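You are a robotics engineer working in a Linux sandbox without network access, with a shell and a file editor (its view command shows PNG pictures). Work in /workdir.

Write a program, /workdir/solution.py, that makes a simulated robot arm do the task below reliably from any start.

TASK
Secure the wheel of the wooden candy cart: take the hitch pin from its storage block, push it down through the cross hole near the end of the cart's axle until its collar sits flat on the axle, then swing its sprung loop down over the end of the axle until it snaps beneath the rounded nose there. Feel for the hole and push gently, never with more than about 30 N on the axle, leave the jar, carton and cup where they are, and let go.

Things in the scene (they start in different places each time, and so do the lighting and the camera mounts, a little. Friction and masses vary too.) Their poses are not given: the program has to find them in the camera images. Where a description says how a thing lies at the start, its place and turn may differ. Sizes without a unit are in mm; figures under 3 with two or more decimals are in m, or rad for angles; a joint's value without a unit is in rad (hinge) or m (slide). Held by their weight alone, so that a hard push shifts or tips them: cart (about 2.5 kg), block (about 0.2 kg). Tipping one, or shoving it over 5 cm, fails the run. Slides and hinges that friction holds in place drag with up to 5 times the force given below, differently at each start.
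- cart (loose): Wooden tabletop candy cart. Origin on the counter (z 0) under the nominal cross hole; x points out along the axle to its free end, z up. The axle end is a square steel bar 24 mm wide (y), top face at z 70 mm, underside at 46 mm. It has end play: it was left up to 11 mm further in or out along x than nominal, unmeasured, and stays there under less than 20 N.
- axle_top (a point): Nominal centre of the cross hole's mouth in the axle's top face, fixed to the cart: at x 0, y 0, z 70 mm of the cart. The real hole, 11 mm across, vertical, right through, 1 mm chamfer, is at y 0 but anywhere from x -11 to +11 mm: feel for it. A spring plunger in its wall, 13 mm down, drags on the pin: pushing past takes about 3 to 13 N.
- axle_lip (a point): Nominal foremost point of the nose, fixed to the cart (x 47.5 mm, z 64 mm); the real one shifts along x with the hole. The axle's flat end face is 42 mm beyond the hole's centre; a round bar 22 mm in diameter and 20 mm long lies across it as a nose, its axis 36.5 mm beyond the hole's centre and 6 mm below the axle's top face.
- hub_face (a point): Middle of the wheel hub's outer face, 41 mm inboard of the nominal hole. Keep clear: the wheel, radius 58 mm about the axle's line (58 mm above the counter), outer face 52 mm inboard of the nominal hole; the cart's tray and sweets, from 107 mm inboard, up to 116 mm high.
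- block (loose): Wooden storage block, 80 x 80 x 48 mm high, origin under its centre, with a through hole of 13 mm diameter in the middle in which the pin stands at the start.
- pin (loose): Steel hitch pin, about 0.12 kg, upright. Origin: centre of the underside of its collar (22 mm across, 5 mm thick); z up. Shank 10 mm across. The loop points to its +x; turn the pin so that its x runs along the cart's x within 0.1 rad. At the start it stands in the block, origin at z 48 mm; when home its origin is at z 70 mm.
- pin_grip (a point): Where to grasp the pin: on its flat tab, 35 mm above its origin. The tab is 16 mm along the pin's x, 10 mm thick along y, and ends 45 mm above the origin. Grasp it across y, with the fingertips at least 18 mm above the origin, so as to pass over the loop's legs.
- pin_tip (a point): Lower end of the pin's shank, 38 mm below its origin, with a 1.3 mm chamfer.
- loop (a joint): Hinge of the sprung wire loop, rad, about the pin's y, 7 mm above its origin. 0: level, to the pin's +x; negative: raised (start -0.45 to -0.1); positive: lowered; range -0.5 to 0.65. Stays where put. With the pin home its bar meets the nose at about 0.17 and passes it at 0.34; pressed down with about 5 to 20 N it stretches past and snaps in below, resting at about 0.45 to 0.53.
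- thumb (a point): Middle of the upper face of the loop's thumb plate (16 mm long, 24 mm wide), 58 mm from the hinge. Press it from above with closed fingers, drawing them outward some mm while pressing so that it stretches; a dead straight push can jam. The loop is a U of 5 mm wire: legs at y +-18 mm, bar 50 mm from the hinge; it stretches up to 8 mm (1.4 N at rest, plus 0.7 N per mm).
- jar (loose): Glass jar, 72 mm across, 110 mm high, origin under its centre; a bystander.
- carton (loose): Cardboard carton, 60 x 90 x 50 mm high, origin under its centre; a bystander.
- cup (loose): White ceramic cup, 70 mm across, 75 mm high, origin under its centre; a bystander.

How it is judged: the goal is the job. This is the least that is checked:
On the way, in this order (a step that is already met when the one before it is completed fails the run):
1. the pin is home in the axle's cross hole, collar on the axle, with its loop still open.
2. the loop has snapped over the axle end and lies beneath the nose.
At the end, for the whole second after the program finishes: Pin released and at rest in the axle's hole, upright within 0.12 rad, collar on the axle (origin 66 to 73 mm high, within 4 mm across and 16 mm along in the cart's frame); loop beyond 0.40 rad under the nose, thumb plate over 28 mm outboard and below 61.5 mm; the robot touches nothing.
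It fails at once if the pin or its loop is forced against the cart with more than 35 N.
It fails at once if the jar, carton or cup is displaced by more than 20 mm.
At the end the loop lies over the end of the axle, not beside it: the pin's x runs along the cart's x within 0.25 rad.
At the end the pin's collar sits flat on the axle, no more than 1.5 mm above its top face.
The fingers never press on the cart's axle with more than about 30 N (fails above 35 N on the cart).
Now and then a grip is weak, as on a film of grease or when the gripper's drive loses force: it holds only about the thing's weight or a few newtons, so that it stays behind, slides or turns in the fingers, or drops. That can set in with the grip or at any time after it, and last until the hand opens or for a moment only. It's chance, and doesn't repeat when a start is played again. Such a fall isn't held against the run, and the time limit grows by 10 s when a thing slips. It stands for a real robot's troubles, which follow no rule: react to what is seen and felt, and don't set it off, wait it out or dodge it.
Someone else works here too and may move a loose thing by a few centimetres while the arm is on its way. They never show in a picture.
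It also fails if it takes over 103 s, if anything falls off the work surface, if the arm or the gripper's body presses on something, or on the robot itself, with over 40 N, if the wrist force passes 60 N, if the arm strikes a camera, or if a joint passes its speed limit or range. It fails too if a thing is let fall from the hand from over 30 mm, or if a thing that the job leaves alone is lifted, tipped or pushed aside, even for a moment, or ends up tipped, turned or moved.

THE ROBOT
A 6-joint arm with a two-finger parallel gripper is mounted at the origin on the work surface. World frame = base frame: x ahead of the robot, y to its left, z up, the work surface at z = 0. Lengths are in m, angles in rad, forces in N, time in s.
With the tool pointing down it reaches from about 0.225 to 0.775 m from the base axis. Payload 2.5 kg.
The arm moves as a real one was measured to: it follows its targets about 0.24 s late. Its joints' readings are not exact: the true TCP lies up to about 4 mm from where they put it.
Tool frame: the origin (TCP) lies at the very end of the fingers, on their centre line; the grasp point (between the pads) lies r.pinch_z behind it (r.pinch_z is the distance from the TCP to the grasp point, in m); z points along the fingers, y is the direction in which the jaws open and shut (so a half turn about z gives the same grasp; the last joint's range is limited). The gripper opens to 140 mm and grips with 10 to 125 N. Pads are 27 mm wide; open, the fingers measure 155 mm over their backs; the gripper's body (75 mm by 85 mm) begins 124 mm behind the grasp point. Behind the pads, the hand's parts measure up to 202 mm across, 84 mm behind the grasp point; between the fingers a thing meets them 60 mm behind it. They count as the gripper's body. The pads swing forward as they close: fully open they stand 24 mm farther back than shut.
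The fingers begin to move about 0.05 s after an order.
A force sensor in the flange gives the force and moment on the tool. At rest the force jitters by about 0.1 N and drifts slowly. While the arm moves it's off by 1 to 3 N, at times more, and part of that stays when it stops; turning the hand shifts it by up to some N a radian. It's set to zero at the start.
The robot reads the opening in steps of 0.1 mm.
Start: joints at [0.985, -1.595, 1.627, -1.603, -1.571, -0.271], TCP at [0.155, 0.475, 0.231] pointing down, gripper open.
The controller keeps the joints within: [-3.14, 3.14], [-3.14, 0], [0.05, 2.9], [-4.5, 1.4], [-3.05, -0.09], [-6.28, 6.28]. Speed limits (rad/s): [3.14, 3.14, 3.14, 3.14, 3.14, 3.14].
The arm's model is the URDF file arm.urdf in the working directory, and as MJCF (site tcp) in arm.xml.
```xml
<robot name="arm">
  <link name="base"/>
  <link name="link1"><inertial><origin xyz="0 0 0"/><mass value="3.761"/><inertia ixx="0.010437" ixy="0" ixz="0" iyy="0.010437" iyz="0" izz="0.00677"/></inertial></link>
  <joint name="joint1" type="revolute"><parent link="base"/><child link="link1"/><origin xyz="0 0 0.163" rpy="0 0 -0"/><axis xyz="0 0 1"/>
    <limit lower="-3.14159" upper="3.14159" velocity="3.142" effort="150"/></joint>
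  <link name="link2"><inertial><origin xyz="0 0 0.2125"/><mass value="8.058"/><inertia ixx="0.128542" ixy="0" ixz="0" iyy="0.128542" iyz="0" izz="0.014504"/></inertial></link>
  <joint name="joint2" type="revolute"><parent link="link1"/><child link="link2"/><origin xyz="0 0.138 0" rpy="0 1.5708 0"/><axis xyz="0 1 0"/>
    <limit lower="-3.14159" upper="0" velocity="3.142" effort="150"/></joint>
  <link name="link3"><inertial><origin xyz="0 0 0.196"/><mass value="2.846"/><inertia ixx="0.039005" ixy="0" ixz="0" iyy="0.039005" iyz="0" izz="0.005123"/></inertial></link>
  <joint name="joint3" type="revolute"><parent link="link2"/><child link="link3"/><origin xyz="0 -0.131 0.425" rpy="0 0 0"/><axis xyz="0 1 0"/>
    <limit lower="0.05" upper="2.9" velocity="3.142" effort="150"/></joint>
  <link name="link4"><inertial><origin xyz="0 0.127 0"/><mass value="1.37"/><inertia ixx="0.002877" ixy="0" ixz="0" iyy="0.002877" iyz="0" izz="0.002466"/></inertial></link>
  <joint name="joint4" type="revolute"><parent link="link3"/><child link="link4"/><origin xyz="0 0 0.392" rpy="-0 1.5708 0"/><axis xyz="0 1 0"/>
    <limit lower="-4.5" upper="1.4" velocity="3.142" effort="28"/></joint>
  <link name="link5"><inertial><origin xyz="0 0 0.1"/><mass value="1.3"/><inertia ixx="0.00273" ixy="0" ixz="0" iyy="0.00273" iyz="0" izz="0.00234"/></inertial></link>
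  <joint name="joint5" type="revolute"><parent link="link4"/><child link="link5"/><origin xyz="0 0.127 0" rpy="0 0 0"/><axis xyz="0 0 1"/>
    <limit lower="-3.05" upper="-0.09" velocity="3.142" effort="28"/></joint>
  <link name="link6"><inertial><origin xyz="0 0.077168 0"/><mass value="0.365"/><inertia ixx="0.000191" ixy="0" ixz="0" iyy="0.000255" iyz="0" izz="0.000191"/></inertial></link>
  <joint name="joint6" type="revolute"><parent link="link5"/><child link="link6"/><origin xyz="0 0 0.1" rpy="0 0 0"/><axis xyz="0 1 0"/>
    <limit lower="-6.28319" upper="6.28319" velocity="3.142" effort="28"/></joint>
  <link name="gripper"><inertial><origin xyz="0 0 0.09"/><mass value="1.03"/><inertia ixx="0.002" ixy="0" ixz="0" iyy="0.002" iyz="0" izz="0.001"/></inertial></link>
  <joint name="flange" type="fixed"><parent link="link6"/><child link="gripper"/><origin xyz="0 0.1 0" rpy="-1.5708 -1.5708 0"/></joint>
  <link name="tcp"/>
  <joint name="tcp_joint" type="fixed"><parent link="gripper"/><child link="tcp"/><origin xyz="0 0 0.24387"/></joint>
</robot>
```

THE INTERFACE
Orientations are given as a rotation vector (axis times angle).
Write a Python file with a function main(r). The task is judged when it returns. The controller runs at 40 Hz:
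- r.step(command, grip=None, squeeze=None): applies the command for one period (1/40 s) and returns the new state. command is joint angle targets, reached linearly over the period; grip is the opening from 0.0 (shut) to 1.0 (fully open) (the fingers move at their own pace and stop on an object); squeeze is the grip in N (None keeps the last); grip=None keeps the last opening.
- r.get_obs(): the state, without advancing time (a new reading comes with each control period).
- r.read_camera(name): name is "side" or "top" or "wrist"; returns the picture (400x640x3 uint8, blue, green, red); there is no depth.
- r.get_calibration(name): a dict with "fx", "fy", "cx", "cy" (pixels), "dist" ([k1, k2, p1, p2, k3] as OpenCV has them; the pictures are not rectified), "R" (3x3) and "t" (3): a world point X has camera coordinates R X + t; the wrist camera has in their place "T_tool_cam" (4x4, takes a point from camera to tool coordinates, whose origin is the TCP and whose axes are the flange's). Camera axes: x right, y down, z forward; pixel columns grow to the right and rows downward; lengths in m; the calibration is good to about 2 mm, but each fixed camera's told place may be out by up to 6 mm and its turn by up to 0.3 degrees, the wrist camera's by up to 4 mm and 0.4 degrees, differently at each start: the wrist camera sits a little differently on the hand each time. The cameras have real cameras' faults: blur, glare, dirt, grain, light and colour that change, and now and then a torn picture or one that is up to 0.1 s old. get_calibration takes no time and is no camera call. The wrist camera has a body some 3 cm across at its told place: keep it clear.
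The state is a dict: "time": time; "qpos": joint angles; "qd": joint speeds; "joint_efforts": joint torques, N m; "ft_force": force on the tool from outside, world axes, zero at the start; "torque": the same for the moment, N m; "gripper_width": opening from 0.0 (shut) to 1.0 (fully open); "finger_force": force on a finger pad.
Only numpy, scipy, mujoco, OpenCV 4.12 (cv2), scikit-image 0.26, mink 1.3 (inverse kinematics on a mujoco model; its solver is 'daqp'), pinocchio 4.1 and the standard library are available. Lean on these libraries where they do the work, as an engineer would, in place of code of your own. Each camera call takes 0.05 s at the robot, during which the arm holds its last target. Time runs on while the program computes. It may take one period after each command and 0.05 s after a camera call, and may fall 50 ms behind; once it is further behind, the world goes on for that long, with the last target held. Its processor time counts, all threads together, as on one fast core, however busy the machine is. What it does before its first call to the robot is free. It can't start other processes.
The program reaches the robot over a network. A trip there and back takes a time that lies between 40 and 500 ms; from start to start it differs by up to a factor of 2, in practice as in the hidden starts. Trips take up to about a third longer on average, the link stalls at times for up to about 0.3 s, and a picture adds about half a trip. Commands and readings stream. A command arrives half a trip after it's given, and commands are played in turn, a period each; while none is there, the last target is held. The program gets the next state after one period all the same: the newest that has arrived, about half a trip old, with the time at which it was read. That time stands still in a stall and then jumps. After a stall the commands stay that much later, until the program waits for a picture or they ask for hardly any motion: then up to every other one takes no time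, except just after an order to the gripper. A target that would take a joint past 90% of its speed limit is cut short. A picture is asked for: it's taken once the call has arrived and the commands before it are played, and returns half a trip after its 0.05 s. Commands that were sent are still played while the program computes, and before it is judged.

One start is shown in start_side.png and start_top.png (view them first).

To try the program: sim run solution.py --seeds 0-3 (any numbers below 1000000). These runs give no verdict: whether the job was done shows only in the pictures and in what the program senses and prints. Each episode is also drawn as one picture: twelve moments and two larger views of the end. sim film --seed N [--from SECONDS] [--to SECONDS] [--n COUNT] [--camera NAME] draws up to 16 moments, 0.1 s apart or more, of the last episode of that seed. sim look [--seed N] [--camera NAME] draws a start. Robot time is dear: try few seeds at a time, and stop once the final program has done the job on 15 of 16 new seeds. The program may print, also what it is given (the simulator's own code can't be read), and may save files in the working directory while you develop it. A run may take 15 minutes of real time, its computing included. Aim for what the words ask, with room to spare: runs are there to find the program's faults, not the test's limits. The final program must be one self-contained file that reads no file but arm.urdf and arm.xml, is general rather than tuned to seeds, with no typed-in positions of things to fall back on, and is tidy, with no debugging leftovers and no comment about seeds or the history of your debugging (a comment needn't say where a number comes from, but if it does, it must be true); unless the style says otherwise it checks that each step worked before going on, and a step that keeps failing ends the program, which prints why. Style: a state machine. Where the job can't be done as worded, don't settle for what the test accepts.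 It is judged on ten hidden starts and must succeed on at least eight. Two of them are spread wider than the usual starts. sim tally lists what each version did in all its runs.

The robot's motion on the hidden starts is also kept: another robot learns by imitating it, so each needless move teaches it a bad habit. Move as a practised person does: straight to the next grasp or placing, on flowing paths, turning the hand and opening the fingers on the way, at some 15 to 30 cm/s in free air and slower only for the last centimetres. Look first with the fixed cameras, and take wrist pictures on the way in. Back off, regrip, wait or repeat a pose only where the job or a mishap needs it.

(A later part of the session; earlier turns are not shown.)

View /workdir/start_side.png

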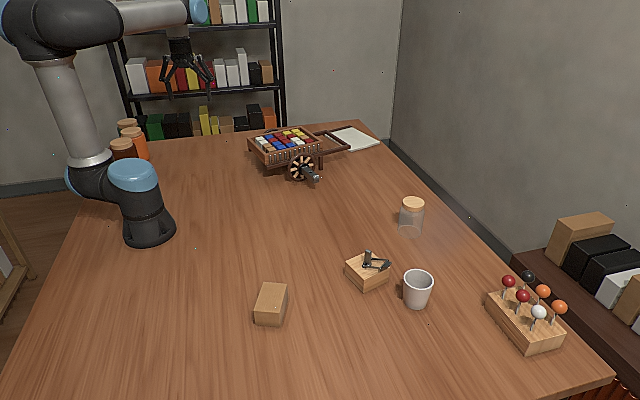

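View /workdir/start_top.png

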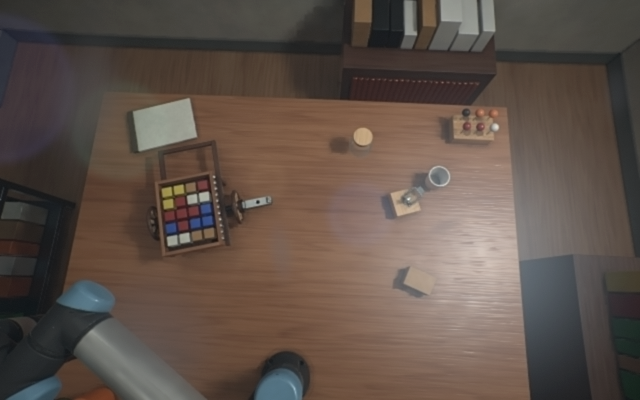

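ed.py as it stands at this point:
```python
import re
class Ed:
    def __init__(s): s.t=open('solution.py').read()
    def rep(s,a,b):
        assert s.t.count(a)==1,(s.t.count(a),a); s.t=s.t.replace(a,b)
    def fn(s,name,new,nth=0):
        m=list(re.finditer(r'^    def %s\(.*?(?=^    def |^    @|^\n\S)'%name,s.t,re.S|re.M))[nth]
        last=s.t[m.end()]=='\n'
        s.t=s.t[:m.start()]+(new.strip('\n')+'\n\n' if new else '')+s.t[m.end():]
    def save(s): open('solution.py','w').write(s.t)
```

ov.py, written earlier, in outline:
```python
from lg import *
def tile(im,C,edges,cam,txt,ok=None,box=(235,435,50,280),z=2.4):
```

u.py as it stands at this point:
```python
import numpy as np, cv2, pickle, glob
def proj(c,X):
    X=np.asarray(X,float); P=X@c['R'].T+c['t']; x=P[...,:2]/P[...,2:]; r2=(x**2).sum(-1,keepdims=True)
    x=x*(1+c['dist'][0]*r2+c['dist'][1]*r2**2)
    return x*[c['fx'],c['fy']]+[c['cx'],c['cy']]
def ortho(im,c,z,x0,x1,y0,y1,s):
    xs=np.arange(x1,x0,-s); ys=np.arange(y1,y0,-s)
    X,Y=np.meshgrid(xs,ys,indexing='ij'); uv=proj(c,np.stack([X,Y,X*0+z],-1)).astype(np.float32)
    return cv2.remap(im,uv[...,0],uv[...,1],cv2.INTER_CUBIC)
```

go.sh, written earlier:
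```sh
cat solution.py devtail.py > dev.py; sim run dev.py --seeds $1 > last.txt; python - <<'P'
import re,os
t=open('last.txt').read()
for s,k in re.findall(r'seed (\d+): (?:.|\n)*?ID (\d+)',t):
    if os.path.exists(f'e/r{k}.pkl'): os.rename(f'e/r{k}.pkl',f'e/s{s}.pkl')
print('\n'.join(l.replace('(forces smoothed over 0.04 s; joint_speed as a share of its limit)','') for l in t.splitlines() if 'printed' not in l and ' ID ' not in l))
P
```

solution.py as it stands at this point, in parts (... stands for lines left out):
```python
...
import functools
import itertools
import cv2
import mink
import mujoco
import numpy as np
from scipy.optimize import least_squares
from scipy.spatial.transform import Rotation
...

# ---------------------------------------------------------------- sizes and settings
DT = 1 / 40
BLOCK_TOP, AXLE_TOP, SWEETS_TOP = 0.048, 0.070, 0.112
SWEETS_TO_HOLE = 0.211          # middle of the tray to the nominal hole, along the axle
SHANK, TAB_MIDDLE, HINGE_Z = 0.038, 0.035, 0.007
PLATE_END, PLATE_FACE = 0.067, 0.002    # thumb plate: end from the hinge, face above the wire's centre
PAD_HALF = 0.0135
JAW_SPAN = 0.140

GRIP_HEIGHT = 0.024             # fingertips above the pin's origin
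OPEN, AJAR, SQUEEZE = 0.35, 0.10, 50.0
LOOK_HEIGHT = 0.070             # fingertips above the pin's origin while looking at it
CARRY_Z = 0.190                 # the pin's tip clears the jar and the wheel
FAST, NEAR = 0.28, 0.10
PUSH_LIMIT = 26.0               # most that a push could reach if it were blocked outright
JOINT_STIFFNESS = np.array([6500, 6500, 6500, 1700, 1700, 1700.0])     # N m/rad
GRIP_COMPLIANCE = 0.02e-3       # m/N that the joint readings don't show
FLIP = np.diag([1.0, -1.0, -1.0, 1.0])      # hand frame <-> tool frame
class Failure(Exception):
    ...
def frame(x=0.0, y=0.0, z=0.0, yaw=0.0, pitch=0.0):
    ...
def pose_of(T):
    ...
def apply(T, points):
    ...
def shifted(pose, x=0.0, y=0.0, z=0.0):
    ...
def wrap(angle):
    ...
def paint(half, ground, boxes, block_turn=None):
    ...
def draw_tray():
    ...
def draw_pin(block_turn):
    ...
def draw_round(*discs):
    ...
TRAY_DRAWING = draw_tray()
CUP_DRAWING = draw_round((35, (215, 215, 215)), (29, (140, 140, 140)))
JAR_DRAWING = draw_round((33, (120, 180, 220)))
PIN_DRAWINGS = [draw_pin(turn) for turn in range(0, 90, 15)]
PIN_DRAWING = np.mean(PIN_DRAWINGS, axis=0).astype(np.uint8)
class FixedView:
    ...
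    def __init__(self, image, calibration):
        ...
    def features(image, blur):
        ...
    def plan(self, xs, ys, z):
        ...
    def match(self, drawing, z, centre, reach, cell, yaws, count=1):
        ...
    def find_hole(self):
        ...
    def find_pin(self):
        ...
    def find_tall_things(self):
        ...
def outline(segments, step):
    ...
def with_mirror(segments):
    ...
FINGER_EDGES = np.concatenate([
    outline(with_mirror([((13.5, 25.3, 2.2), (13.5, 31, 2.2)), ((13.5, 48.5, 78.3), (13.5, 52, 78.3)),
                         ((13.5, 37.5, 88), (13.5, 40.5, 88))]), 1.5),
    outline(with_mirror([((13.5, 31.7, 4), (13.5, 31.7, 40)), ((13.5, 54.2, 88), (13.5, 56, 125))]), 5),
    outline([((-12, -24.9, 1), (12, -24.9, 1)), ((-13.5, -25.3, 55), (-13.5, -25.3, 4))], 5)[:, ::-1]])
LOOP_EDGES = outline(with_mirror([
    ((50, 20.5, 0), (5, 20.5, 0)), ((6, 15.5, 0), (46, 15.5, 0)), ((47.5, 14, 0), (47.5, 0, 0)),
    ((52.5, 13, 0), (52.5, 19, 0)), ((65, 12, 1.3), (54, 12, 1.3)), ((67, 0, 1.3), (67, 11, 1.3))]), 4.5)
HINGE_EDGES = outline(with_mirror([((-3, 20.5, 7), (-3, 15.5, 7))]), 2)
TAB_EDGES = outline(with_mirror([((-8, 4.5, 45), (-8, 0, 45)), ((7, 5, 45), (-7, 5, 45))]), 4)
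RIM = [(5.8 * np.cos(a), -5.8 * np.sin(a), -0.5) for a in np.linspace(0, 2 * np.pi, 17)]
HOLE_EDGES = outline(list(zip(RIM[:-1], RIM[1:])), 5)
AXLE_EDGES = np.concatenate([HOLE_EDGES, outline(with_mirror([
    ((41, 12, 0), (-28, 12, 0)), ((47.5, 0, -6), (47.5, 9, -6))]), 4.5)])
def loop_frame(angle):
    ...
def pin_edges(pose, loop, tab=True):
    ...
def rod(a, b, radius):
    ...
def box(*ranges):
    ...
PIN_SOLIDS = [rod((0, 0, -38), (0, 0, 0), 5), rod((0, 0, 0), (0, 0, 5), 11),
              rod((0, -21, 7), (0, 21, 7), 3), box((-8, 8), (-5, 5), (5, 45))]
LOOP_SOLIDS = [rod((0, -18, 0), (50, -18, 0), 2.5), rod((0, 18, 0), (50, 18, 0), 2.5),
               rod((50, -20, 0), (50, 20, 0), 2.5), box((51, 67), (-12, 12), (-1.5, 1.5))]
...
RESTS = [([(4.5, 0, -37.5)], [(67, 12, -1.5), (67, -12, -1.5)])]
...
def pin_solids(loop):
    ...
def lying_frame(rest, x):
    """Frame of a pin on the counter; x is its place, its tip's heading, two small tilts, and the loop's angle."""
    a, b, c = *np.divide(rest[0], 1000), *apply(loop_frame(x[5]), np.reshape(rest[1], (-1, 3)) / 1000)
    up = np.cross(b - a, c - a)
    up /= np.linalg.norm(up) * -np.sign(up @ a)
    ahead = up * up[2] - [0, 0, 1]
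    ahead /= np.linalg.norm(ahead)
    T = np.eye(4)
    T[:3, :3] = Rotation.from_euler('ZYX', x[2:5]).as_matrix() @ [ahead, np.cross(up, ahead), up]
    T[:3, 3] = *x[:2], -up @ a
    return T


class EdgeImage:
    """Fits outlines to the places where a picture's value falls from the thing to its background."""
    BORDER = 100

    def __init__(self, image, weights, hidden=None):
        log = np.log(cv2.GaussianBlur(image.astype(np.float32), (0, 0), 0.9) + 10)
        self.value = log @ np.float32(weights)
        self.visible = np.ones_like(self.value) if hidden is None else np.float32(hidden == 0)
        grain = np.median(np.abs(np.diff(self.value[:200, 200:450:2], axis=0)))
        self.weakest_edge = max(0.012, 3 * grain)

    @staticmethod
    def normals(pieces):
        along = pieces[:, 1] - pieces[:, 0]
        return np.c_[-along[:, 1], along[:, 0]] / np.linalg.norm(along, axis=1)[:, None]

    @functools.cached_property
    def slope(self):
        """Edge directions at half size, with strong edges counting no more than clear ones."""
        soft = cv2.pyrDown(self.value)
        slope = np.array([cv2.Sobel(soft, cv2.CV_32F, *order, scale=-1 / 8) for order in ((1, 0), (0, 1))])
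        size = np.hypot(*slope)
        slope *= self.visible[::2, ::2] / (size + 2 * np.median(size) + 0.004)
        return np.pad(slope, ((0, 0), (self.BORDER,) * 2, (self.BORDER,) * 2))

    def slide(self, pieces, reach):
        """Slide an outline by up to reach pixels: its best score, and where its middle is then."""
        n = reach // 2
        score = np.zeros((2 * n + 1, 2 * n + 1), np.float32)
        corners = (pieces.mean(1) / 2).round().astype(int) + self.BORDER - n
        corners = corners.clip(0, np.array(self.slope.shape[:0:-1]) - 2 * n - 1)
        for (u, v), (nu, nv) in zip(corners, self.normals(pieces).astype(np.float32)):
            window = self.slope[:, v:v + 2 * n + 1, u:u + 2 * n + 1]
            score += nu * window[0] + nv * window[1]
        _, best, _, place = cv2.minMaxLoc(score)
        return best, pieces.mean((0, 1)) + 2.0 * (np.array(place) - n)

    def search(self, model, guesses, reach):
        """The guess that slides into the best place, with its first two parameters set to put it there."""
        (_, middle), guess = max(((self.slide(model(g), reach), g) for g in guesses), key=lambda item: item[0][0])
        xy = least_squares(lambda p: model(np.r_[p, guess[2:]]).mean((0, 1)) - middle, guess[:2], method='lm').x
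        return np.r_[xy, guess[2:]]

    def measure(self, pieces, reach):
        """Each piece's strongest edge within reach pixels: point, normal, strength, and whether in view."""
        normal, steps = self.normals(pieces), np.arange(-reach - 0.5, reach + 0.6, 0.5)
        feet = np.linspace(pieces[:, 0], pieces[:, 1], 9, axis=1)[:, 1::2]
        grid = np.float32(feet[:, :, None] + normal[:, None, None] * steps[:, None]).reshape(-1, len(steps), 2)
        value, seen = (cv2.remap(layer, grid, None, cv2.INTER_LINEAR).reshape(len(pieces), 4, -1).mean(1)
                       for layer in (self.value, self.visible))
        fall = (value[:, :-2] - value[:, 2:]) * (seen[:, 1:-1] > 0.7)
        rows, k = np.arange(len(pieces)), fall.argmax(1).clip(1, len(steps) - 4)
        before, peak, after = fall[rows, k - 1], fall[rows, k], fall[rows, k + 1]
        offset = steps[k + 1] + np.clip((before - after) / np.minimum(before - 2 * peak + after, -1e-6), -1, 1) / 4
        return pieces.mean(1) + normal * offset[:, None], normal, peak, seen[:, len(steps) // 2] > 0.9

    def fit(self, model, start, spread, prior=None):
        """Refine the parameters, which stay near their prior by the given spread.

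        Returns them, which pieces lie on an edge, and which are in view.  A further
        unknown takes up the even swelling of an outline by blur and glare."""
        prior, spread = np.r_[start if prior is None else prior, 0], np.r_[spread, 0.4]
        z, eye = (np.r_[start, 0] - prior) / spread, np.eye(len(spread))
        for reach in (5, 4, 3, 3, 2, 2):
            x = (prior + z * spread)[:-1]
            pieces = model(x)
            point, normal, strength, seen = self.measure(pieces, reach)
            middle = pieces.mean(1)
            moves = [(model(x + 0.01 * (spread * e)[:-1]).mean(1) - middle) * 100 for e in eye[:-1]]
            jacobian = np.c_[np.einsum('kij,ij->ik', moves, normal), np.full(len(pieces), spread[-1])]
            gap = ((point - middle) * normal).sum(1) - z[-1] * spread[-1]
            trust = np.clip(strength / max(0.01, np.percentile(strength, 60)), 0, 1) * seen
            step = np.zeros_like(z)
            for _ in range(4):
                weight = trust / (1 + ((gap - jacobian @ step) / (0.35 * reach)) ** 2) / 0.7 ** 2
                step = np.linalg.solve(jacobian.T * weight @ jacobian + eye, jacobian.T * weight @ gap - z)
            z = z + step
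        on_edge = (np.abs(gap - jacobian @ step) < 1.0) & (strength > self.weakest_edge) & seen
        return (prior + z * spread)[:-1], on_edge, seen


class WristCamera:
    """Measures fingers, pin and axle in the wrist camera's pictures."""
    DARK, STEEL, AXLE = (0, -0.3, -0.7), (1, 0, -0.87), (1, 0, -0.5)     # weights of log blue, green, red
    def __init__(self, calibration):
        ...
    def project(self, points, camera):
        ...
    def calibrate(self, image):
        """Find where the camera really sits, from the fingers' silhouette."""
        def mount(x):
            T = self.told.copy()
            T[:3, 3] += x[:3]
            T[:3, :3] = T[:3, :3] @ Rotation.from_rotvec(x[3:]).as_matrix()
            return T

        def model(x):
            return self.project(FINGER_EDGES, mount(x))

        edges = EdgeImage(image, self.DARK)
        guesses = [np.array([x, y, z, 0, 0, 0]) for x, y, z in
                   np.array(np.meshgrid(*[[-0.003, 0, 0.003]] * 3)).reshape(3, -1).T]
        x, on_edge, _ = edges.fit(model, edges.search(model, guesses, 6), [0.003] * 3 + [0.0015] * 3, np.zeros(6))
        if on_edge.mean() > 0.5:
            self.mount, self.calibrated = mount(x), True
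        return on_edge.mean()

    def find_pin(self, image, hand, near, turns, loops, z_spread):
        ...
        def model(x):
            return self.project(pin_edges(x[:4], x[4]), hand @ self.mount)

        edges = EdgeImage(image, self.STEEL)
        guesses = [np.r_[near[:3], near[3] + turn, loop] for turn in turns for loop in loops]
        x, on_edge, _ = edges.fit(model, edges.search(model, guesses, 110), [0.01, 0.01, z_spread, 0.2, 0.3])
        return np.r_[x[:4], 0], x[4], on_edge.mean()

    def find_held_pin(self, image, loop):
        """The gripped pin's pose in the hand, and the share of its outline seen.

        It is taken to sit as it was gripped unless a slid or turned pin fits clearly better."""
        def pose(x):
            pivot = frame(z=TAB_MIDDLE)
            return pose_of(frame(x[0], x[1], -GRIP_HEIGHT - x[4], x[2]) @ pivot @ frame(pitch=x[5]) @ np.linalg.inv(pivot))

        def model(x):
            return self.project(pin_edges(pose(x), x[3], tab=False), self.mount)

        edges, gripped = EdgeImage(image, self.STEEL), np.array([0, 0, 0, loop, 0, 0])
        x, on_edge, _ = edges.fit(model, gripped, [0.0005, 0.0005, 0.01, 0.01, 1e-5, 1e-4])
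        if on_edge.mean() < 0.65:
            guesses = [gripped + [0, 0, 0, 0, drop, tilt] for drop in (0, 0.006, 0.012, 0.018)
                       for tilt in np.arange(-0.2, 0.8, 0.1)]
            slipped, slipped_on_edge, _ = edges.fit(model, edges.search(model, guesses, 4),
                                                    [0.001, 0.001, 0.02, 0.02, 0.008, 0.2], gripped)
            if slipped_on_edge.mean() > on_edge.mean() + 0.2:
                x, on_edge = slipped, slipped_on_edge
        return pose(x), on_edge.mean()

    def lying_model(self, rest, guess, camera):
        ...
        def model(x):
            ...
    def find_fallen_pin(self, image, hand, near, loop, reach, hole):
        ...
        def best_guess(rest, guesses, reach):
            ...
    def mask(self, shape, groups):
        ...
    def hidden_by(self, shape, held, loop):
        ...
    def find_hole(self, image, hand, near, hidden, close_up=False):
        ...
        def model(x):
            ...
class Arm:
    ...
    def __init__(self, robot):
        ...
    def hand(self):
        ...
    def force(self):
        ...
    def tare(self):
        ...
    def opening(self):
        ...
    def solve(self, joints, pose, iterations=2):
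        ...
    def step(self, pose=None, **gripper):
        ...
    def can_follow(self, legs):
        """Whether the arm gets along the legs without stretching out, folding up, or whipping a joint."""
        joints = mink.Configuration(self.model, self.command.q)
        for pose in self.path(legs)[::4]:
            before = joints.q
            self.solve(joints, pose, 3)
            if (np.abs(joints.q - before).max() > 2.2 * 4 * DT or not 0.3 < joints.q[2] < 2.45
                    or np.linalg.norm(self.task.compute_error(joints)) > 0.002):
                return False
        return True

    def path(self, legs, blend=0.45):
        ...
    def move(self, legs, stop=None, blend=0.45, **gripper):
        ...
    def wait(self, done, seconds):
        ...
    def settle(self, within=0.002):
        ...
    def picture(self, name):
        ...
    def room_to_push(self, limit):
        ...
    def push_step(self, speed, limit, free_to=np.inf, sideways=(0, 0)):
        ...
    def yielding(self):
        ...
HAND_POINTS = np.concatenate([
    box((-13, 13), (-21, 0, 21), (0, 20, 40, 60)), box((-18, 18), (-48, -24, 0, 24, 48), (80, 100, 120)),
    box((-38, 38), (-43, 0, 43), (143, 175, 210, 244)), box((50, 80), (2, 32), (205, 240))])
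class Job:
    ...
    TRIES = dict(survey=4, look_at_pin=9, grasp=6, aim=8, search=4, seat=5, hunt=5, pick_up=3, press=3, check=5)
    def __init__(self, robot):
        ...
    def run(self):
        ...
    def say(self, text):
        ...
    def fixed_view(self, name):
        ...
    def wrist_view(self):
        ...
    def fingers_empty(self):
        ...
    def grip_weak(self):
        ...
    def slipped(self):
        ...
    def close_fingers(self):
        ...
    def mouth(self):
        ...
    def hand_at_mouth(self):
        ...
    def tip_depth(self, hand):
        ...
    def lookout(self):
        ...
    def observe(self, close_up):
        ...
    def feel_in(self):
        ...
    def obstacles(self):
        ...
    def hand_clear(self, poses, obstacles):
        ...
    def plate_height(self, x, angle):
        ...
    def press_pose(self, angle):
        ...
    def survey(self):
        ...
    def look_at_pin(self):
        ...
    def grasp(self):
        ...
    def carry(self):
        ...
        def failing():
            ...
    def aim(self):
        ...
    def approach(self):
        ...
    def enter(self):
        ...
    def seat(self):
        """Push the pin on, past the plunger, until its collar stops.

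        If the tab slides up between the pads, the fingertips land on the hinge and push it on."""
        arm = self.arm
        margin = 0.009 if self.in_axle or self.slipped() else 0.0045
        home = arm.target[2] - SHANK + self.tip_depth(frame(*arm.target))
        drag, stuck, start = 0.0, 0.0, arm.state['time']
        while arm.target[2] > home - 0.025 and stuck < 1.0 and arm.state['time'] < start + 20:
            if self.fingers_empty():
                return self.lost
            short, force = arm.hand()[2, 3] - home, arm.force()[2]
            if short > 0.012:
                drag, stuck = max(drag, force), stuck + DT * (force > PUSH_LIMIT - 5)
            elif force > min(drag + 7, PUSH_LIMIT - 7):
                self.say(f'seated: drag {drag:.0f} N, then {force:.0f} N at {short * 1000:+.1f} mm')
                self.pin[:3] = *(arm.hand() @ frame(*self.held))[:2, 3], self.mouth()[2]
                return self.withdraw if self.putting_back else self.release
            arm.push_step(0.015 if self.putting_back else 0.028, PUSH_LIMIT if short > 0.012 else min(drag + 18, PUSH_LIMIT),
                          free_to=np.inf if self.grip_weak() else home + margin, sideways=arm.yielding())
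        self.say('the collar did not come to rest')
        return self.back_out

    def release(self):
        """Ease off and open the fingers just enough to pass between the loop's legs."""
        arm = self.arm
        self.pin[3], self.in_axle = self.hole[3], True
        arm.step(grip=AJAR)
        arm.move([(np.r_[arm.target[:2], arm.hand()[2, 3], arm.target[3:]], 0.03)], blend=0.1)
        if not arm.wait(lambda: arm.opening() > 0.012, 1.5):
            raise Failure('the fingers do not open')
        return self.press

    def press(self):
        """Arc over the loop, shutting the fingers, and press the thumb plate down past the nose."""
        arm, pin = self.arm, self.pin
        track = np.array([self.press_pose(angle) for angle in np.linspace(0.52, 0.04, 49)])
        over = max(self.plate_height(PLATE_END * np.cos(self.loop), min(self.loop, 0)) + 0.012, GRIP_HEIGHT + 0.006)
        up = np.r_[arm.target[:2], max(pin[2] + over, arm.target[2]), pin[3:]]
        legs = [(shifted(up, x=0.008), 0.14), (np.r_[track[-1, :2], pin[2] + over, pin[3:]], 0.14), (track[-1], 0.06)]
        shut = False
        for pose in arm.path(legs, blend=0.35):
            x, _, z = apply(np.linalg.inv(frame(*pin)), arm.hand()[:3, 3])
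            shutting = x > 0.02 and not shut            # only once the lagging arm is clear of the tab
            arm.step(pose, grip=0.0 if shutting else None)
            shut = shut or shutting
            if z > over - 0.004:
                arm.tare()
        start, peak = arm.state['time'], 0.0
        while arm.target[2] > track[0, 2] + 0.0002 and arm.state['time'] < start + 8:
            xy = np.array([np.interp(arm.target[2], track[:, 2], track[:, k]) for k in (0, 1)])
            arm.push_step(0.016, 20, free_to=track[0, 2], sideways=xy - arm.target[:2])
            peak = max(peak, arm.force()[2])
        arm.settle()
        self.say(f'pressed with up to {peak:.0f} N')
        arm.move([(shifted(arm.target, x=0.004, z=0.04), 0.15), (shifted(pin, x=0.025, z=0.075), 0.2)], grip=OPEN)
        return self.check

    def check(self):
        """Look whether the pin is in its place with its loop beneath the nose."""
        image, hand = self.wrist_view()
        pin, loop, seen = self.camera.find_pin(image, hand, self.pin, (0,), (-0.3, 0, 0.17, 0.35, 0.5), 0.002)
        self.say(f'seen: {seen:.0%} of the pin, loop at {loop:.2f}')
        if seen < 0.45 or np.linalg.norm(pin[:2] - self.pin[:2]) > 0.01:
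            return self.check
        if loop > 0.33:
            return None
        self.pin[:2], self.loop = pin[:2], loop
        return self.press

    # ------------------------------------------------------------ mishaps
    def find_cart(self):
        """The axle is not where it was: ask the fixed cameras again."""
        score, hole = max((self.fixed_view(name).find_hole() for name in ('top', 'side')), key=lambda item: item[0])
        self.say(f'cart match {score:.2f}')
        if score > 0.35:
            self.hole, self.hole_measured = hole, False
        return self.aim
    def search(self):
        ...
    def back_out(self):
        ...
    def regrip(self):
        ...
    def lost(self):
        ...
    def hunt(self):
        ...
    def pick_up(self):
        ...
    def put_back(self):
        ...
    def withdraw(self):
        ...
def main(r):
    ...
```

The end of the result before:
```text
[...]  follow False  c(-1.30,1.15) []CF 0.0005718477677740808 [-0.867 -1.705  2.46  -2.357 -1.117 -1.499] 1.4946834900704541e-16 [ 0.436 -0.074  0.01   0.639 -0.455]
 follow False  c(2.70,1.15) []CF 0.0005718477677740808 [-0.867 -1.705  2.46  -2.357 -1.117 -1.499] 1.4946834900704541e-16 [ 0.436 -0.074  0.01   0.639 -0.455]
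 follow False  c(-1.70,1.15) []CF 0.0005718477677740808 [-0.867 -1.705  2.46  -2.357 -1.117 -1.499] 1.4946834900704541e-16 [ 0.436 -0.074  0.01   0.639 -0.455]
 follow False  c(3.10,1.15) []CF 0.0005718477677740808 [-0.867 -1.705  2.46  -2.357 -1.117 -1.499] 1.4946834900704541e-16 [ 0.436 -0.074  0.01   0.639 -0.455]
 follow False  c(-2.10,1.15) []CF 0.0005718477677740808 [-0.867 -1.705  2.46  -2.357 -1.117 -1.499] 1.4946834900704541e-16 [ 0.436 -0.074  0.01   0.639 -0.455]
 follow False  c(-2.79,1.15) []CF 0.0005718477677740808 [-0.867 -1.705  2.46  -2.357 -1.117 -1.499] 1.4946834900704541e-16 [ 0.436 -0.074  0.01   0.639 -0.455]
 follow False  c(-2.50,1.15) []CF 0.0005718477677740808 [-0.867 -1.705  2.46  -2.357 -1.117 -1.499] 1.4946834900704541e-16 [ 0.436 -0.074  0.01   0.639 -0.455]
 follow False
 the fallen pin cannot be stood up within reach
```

```bash
cd /workdir; python - <<'E'
from ed import *
e=Ed()
e.rep("        joints = mink.Configuration(self.model, self.command.q)\n","        joints = mink.Configuration(self.model, self.command.q)\n        most_folded = max(2.52, joints.q[2] + 0.02)\n")
e.rep("< joints.q[2] < 2.45","< joints.q[2] < most_folded")
e.rep('''    def find_held_pin(''','''    def measure_loop(self, image, hand, pin):
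        """The loop's angle on a pin whose place is known, and the share of the loop's outline seen."""
        def model(x):
            return self.project(apply(frame(*x[:2], pin[2], x[2]) @ loop_frame(x[3]), LOOP_EDGES), hand @ self.mount)

        edges = EdgeImage(image, self.STEEL)
        fits = [edges.fit(model, np.r_[pin[:2], pin[3], loop], [1e-4, 1e-4, 0.05, 0.2]) for loop in (0.5, 0.15, -0.3)]
        x, on_edge, _ = max(fits, key=lambda fit: fit[1].mean())
        return x[3], on_edge.mean()

    def find_held_pin(''')
e.fn('check','''
    def check(self):
        """Look whether the pin is in its place with its loop beneath the nose."""
        image, hand = self.wrist_view()
        loop, seen = self.camera.measure_loop(image, hand, self.pin)
        if seen < 0.55 or loop < SNAPPED:
            pin, loop, seen = self.camera.find_pin(image, hand, self.pin, (-0.1, 0, 0.1), (-0.3, 0, 0.17, 0.35, 0.5), 0.002)
            if seen < 0.5 or np.linalg.norm(pin[:2] - self.pin[:2]) > 0.008:
                self.say('the pin does not show in the axle')
                return self.check
            self.pin[:2] = pin[:2]
        self.say(f'seen: {seen:.0%} of the loop, at {loop:.2f} rad')
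        self.loop = loop
        return self.press if loop < SNAPPED else None
''')
e.rep("PAD_HALF = 0.0135\n","PAD_HALF = 0.0135\nSNAPPED = 0.42                  # loop angle from which it lies beneath the nose\n")
e.rep("                self.pin[:3] = *(arm.hand() @ frame(*self.held))[:2, 3], self.mouth()[2]\n","")
e.rep("self.pin[3], self.in_axle = self.hole[3], True","self.pin, self.in_axle = self.hole.copy(), True")
e.rep("np.linspace(0.52, 0.04, 49)","np.linspace(0.53, 0.04, 50)")
e.save()
E
cat > extra_miss.py <<'E'

_enter=Job.enter
def enter(self):
    if not hasattr(self,'missed'):
        self.missed=True; self.held=self.held+np.array([.0035,.003,0,0,0])*(1 if self.hole[0]>.5 else -1)
    return _enter(self)
Job.enter=enter
E
cat > extra_mouth.py <<'E'

_seat=Job.seat
def seat(self):
    if not hasattr(self,'dropped'):
        self.dropped=True; a=self.arm
        a.step(grip=.12); a.wait(lambda:False,.4); a.move([(shifted(a.target,z=.02),.1)]); a.settle(); a.step(grip=0.); a.wait(lambda:False,.5)
    return _seat(self)
Job.seat=seat
E
bash go.sh 13,14 extra_miss.py; bash go.sh 15 extra_mouth.py;  bash go.sh 7 extra_drop2.py
```

```text
seed 13: ran (29.05 s, 0.23 s of it while the program computed)
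  peaks : {'wrist_N': 22.75, 'joint_speed': 0.25}; upsets: ['cart was moved 32 mm at 8.2 s']
      0.2 s  survey: cart match 0.64, pin match 0.59
      4.6 s  seen: 86% of the fingers
      4.6 s  seen: 81% of the pin, loop at -0.28
      6.0 s  fingers closed to 7.3 mm
      9.3 s  seen: 81% of the pin, 100% of the rim, 88% of the bar
     10.9 s  seen: 78% of the pin, 100% of the rim, 100% of the bar
     14.5 s  the tip is blocked at a depth of 0.1 mm; searching
     21.8 s  seated: drag 4 N, then 13 N at -0.4 mm
     25.9 s  pressed with up to 2 N
     27.7 s  seen: 91% of the loop, at 0.48 rad
    done: the pin is home and its loop is shut
seed 14: ran (26.75 s, 0.25 s of it while the program computed)
  peaks : {'wrist_N': 22.33, 'joint_speed': 0.27}
      0.2 s  survey: cart match 0.67, pin match 0.58
      3.9 s  seen: 47% of the fingers
      3.9 s  seen: 82% of the pin, loop at -0.26
      5.3 s  fingers closed to 7.3 mm
      7.7 s  seen: 88% of the pin, 100% of the rim, 88% of the bar
      9.2 s  seen: 88% of the pin, 86% of the rim, 100% of the bar
     12.7 s  the tip is blocked at a depth of 0.1 mm; searching
     19.8 s  seated: drag 5 N, then 13 N at -0.0 mm
     23.7 s  pressed with up to 2 N
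     25.4 s  seen: 87% of the loop, at 0.48 rad
    done: the pin is home and its loop is shut
seed 13 drawn, picture: /workdir/pics/film_60_13.png
seed 14 drawn, picture: /workdir/pics/film_60_14.png
2 run
seed 15: ran (25.04 s, 0.25 s of it while the program computed)
  peaks : {'wrist_N': 22.81, 'joint_speed': 0.27}
      0.2 s  survey: cart match 0.63, pin match 0.53
      4.2 s  seen: 81% of the fingers
      4.2 s  seen: 87% of the pin, loop at -0.11
      5.6 s  fingers closed to 7.3 mm
      8.1 s  seen: 67% of the pin, 100% of the rim, 88% of the bar
      9.7 s  seen: 86% of the pin, 100% of the rim, 100% of the bar
     13.6 s  the pin has left the fingers
     14.7 s  seen: 79% of the pin, loop at -0.07
     16.0 s  fingers closed to 7.0 mm
     18.4 s  seated: drag 4 N, then 12 N at +5.3 mm
     22.0 s  pressed with up to 2 N
     23.7 s  seen: 81% of the loop, at 0.50 rad
    done: the pin is home and its loop is shut
seed 15 drawn, picture: /workdir/pics/film_61_15.png
1 run
seed 7: ran (56.76 s, 2.53 s of it while the program computed)
  peaks : {'wrist_N': 20.6, 'joint_speed': 0.67}
      0.2 s  survey: cart match 0.66, pin match 0.57
      4.3 s  seen: 80% of the fingers
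      4.3 s  seen: 82% of the pin, loop at -0.44
      5.6 s  fingers closed to 7.3 mm
      8.1 s  the pin has left the fingers
      9.7 s  seen: 82% of the fallen pin
     12.8 s  seen: 76% of the fallen pin
     20.1 s  fingers closed to 6.4 mm
     28.4 s  the tip is blocked at a depth of -0.2 mm; searching
     35.5 s  seated: drag 1 N, then 9 N at +0.4 mm
     38.3 s  seen: 93% of the pin, loop at -0.34
     39.7 s  fingers closed to 7.3 mm
     42.9 s  seen: 78% of the pin, 100% of the rim, 88% of the bar
     44.5 s  seen: 71% of the pin, 100% of the rim, 100% of the bar
     49.8 s  seated: drag 4 N, then 12 N at -0.0 mm
     53.7 s  pressed with up to 2 N
     55.4 s  seen: 87% of the loop, at 0.46 rad
    done: the pin is home and its loop is shut
seed 7 drawn, picture: /workdir/pics/film_62_7.png
1 run
```

```bash
cd /workdir; cat > calv.py <<'E'
from ov import *
import glob
np.set_printoptions(formatter=None,precision=1,suppress=True)
O=[]
for f in sorted(glob.glob('e/s*.pkl')):
    L,P,calls=pickle.load(open(f,'rb')); n,j,a,o,m=calls[0]; r=[]
    for w in [(0,-.3,-.7),(0,0,-1),(.4,0,-1)]:
        C=WristCamera(P[j][3]); C.DARK=w; s=C.calibrate(P[j][1]); r.append('%.2f %s'%(s,(C.mount-C.told)[:3,3]*1e3))
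    print(f,r)
    if o<.74: O.append(tile(P[j][1],C,[(FINGER_EDGES,C.mount,(0,255,0))],None,f,box=(120,620,170,340),z=2))
sheet(O,2)
E
python calv.py
```

View /workdir/m.png

```text
e/s0.pkl ['0.78 [ 2.5  1.7 -1.4]', '0.76 [ 2.5  1.7 -1.7]', '0.86 [ 3.   1.2 -2.7]']
e/s1.pkl ['0.81 [ 1.7 -2.2 -1.7]', '0.81 [ 1.7 -2.1 -2.4]', '0.59 [ 1.8 -2.3 -3. ]']
e/s10.pkl ['0.90 [ 3.2 -2.6  1. ]', '0.88 [ 3.3 -2.6  0.9]', '0.75 [ 3.5 -2.   0.2]']
e/s11.pkl ['0.64 [4.7 1.3 3.5]', '0.71 [ 4.4  1.6 -0.4]', '0.73 [4.5 1.8 0.6]']
e/s12.pkl ['0.73 [ 1.2  0.3 -0.2]', '0.78 [ 1.1  0.4 -0.4]', '0.75 [ 0.5  0.7 -2.1]']
e/s13.pkl ['0.86 [ 0.6  2.  -3.1]', '0.80 [ 0.7  2.1 -3. ]', '0.75 [ 1.3  2.7 -2.5]']
e/s14.pkl ['0.47 [0. 0. 0.]', '0.54 [3.4 1.6 1.8]', '0.78 [2.7 0.8 0.2]']
e/s15.pkl ['0.81 [ 1.5 -2.9 -0. ]', '0.80 [ 1.5 -2.9 -0.1]', '0.73 [ 0.9 -2.6 -1.3]']
e/s2.pkl ['0.90 [3.2 0.6 0.1]', '0.90 [3.2 0.5 0.1]', '0.85 [3.4 0.4 0.3]']
e/s3.pkl ['0.86 [ 0.3  0.5 -3. ]', '0.88 [ 0.2  0.5 -2.9]', '0.85 [ 0.2  0.5 -4.1]']
e/s4.pkl ['0.80 [ 0.1 -0.1  2.4]', '0.75 [ 0.1 -0.   2.2]', '0.80 [-0.3  0.1  1.5]']
e/s5.pkl ['0.90 [-1.3  2.   0.5]', '0.83 [-1.3  1.9  0.7]', '0.80 [-2.2  1.1 -2.4]']
e/s6.pkl ['0.81 [ 1.2  1.8 -2.6]', '0.85 [ 1.1  1.7 -2.7]', '0.88 [ 0.8  1.4 -3.4]']
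e/s7.pkl ['0.80 [ 1.   0.1 -0.6]', '0.95 [ 0.2 -0.7 -2.1]', '0.75 [ 0.2 -0.7 -3.4]']
e/s8.pkl ['0.64 [ 2.8 -1.3  2.1]', '0.61 [ 2.8 -1.2  1.7]', '0.58 [ 1.5 -1.5 -2.5]']
e/s9.pkl ['0.86 [ 0.6  1.7 -1.8]', '0.93 [ 0.7  1.7 -1.9]', '0.88 [ 0.8  1.8 -2.1]']
```

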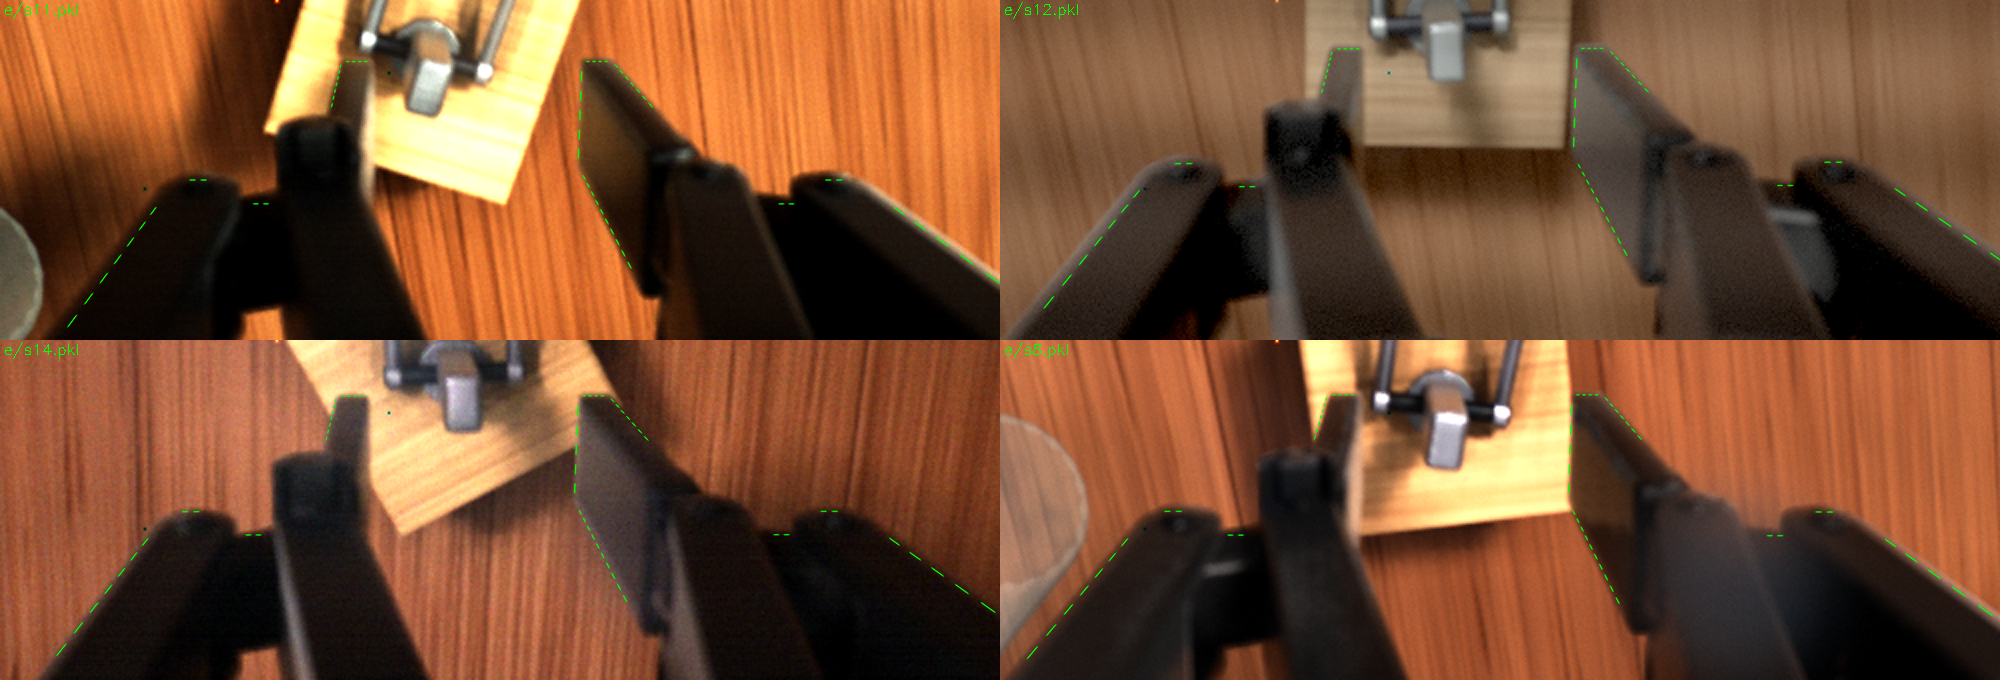

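```bash
cd /workdir; python - <<'E'
from ed import *
e=Ed()
e.rep("(0, -0.3, -0.7)","(0.2, 0, -1)")
e.rep("if on_edge.mean() > 0.5:\n            self.mount","if on_edge.mean() > 0.4:\n            self.mount")
e.save()
E
sed -i 's/for w in .*:/for w in [WristCamera.DARK]:/' calv.py; python calv.py | tr '\n' ' '; mkdir -p lk; for s in $(seq 100 171); do f=$(sim look --seed $s --camera top | cut -d' ' -f2); mv $f lk/$s.png; done; python - <<'E'
from solution import *
from u import proj
import pickle,glob
c=pickle.load(open('d/a1.pkl','rb'))['ctop']; O=[];S=[]
for f in sorted(glob.glob('lk/*')):
    im=cv2.imread(f); v=FixedView(im,c); s,p=v.find_pin(); h,_=v.find_hole(); u,w=proj(c,p[:3]).round().astype(int); S.append((s,h))
    q=proj(c,shifted(p,x=.08)[:3]).round().astype(int); cv2.circle(im,tuple(q),1,(0,0,255),-1)
    t=cv2.resize(im[w-30:w+30,u-30:u+30],(150,150),interpolation=cv2.INTER_CUBIC); cv2.putText(t,'%s %.2f %.2f'%(f[3:6],s,h),(2,12),0,.45,(0,255,0)); O.append(t)
print(np.min(S,0)); cv2.imwrite('m.png',np.vstack([np.hstack(O[i:i+12]) for i in range(0,72,12)]))
E
```

View /workdir/m.png

```text
e/s0.pkl ['0.86 [ 2.5  1.6 -3.3]'] e/s1.pkl ['0.76 [ 1.7 -2.2 -2.7]'] e/s10.pkl ['0.78 [ 3.7 -2.1  0.9]'] e/s11.pkl ['0.73 [ 4.4  1.7 -0.2]'] e/s12.pkl ['0.81 [ 1.   0.4 -0.6]'] e/s13.pkl ['0.73 [ 0.9  2.2 -2.8]'] e/s14.pkl ['0.73 [2.7 0.9 0.4]'] e/s15.pkl ['0.76 [ 1.4 -2.9 -0.3]'] e/s2.pkl ['0.90 [3.3 0.5 0.1]'] e/s3.pkl ['0.90 [ 0.2  0.5 -3. ]'] e/s4.pkl ['0.73 [-0.  -0.   2.2]'] e/s5.pkl ['0.81 [-2.1  1.1 -1.7]'] e/s6.pkl ['0.86 [ 0.8  1.5 -3.1]'] e/s7.pkl ['0.86 [ 0.1 -0.7 -3.2]'] e/s8.pkl ['0.59 [ 2.8 -1.3  1.6]'] e/s9.pkl ['0.90 [ 0.7  1.7 -2.1]'] [0.4381099 0.4550156]
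```

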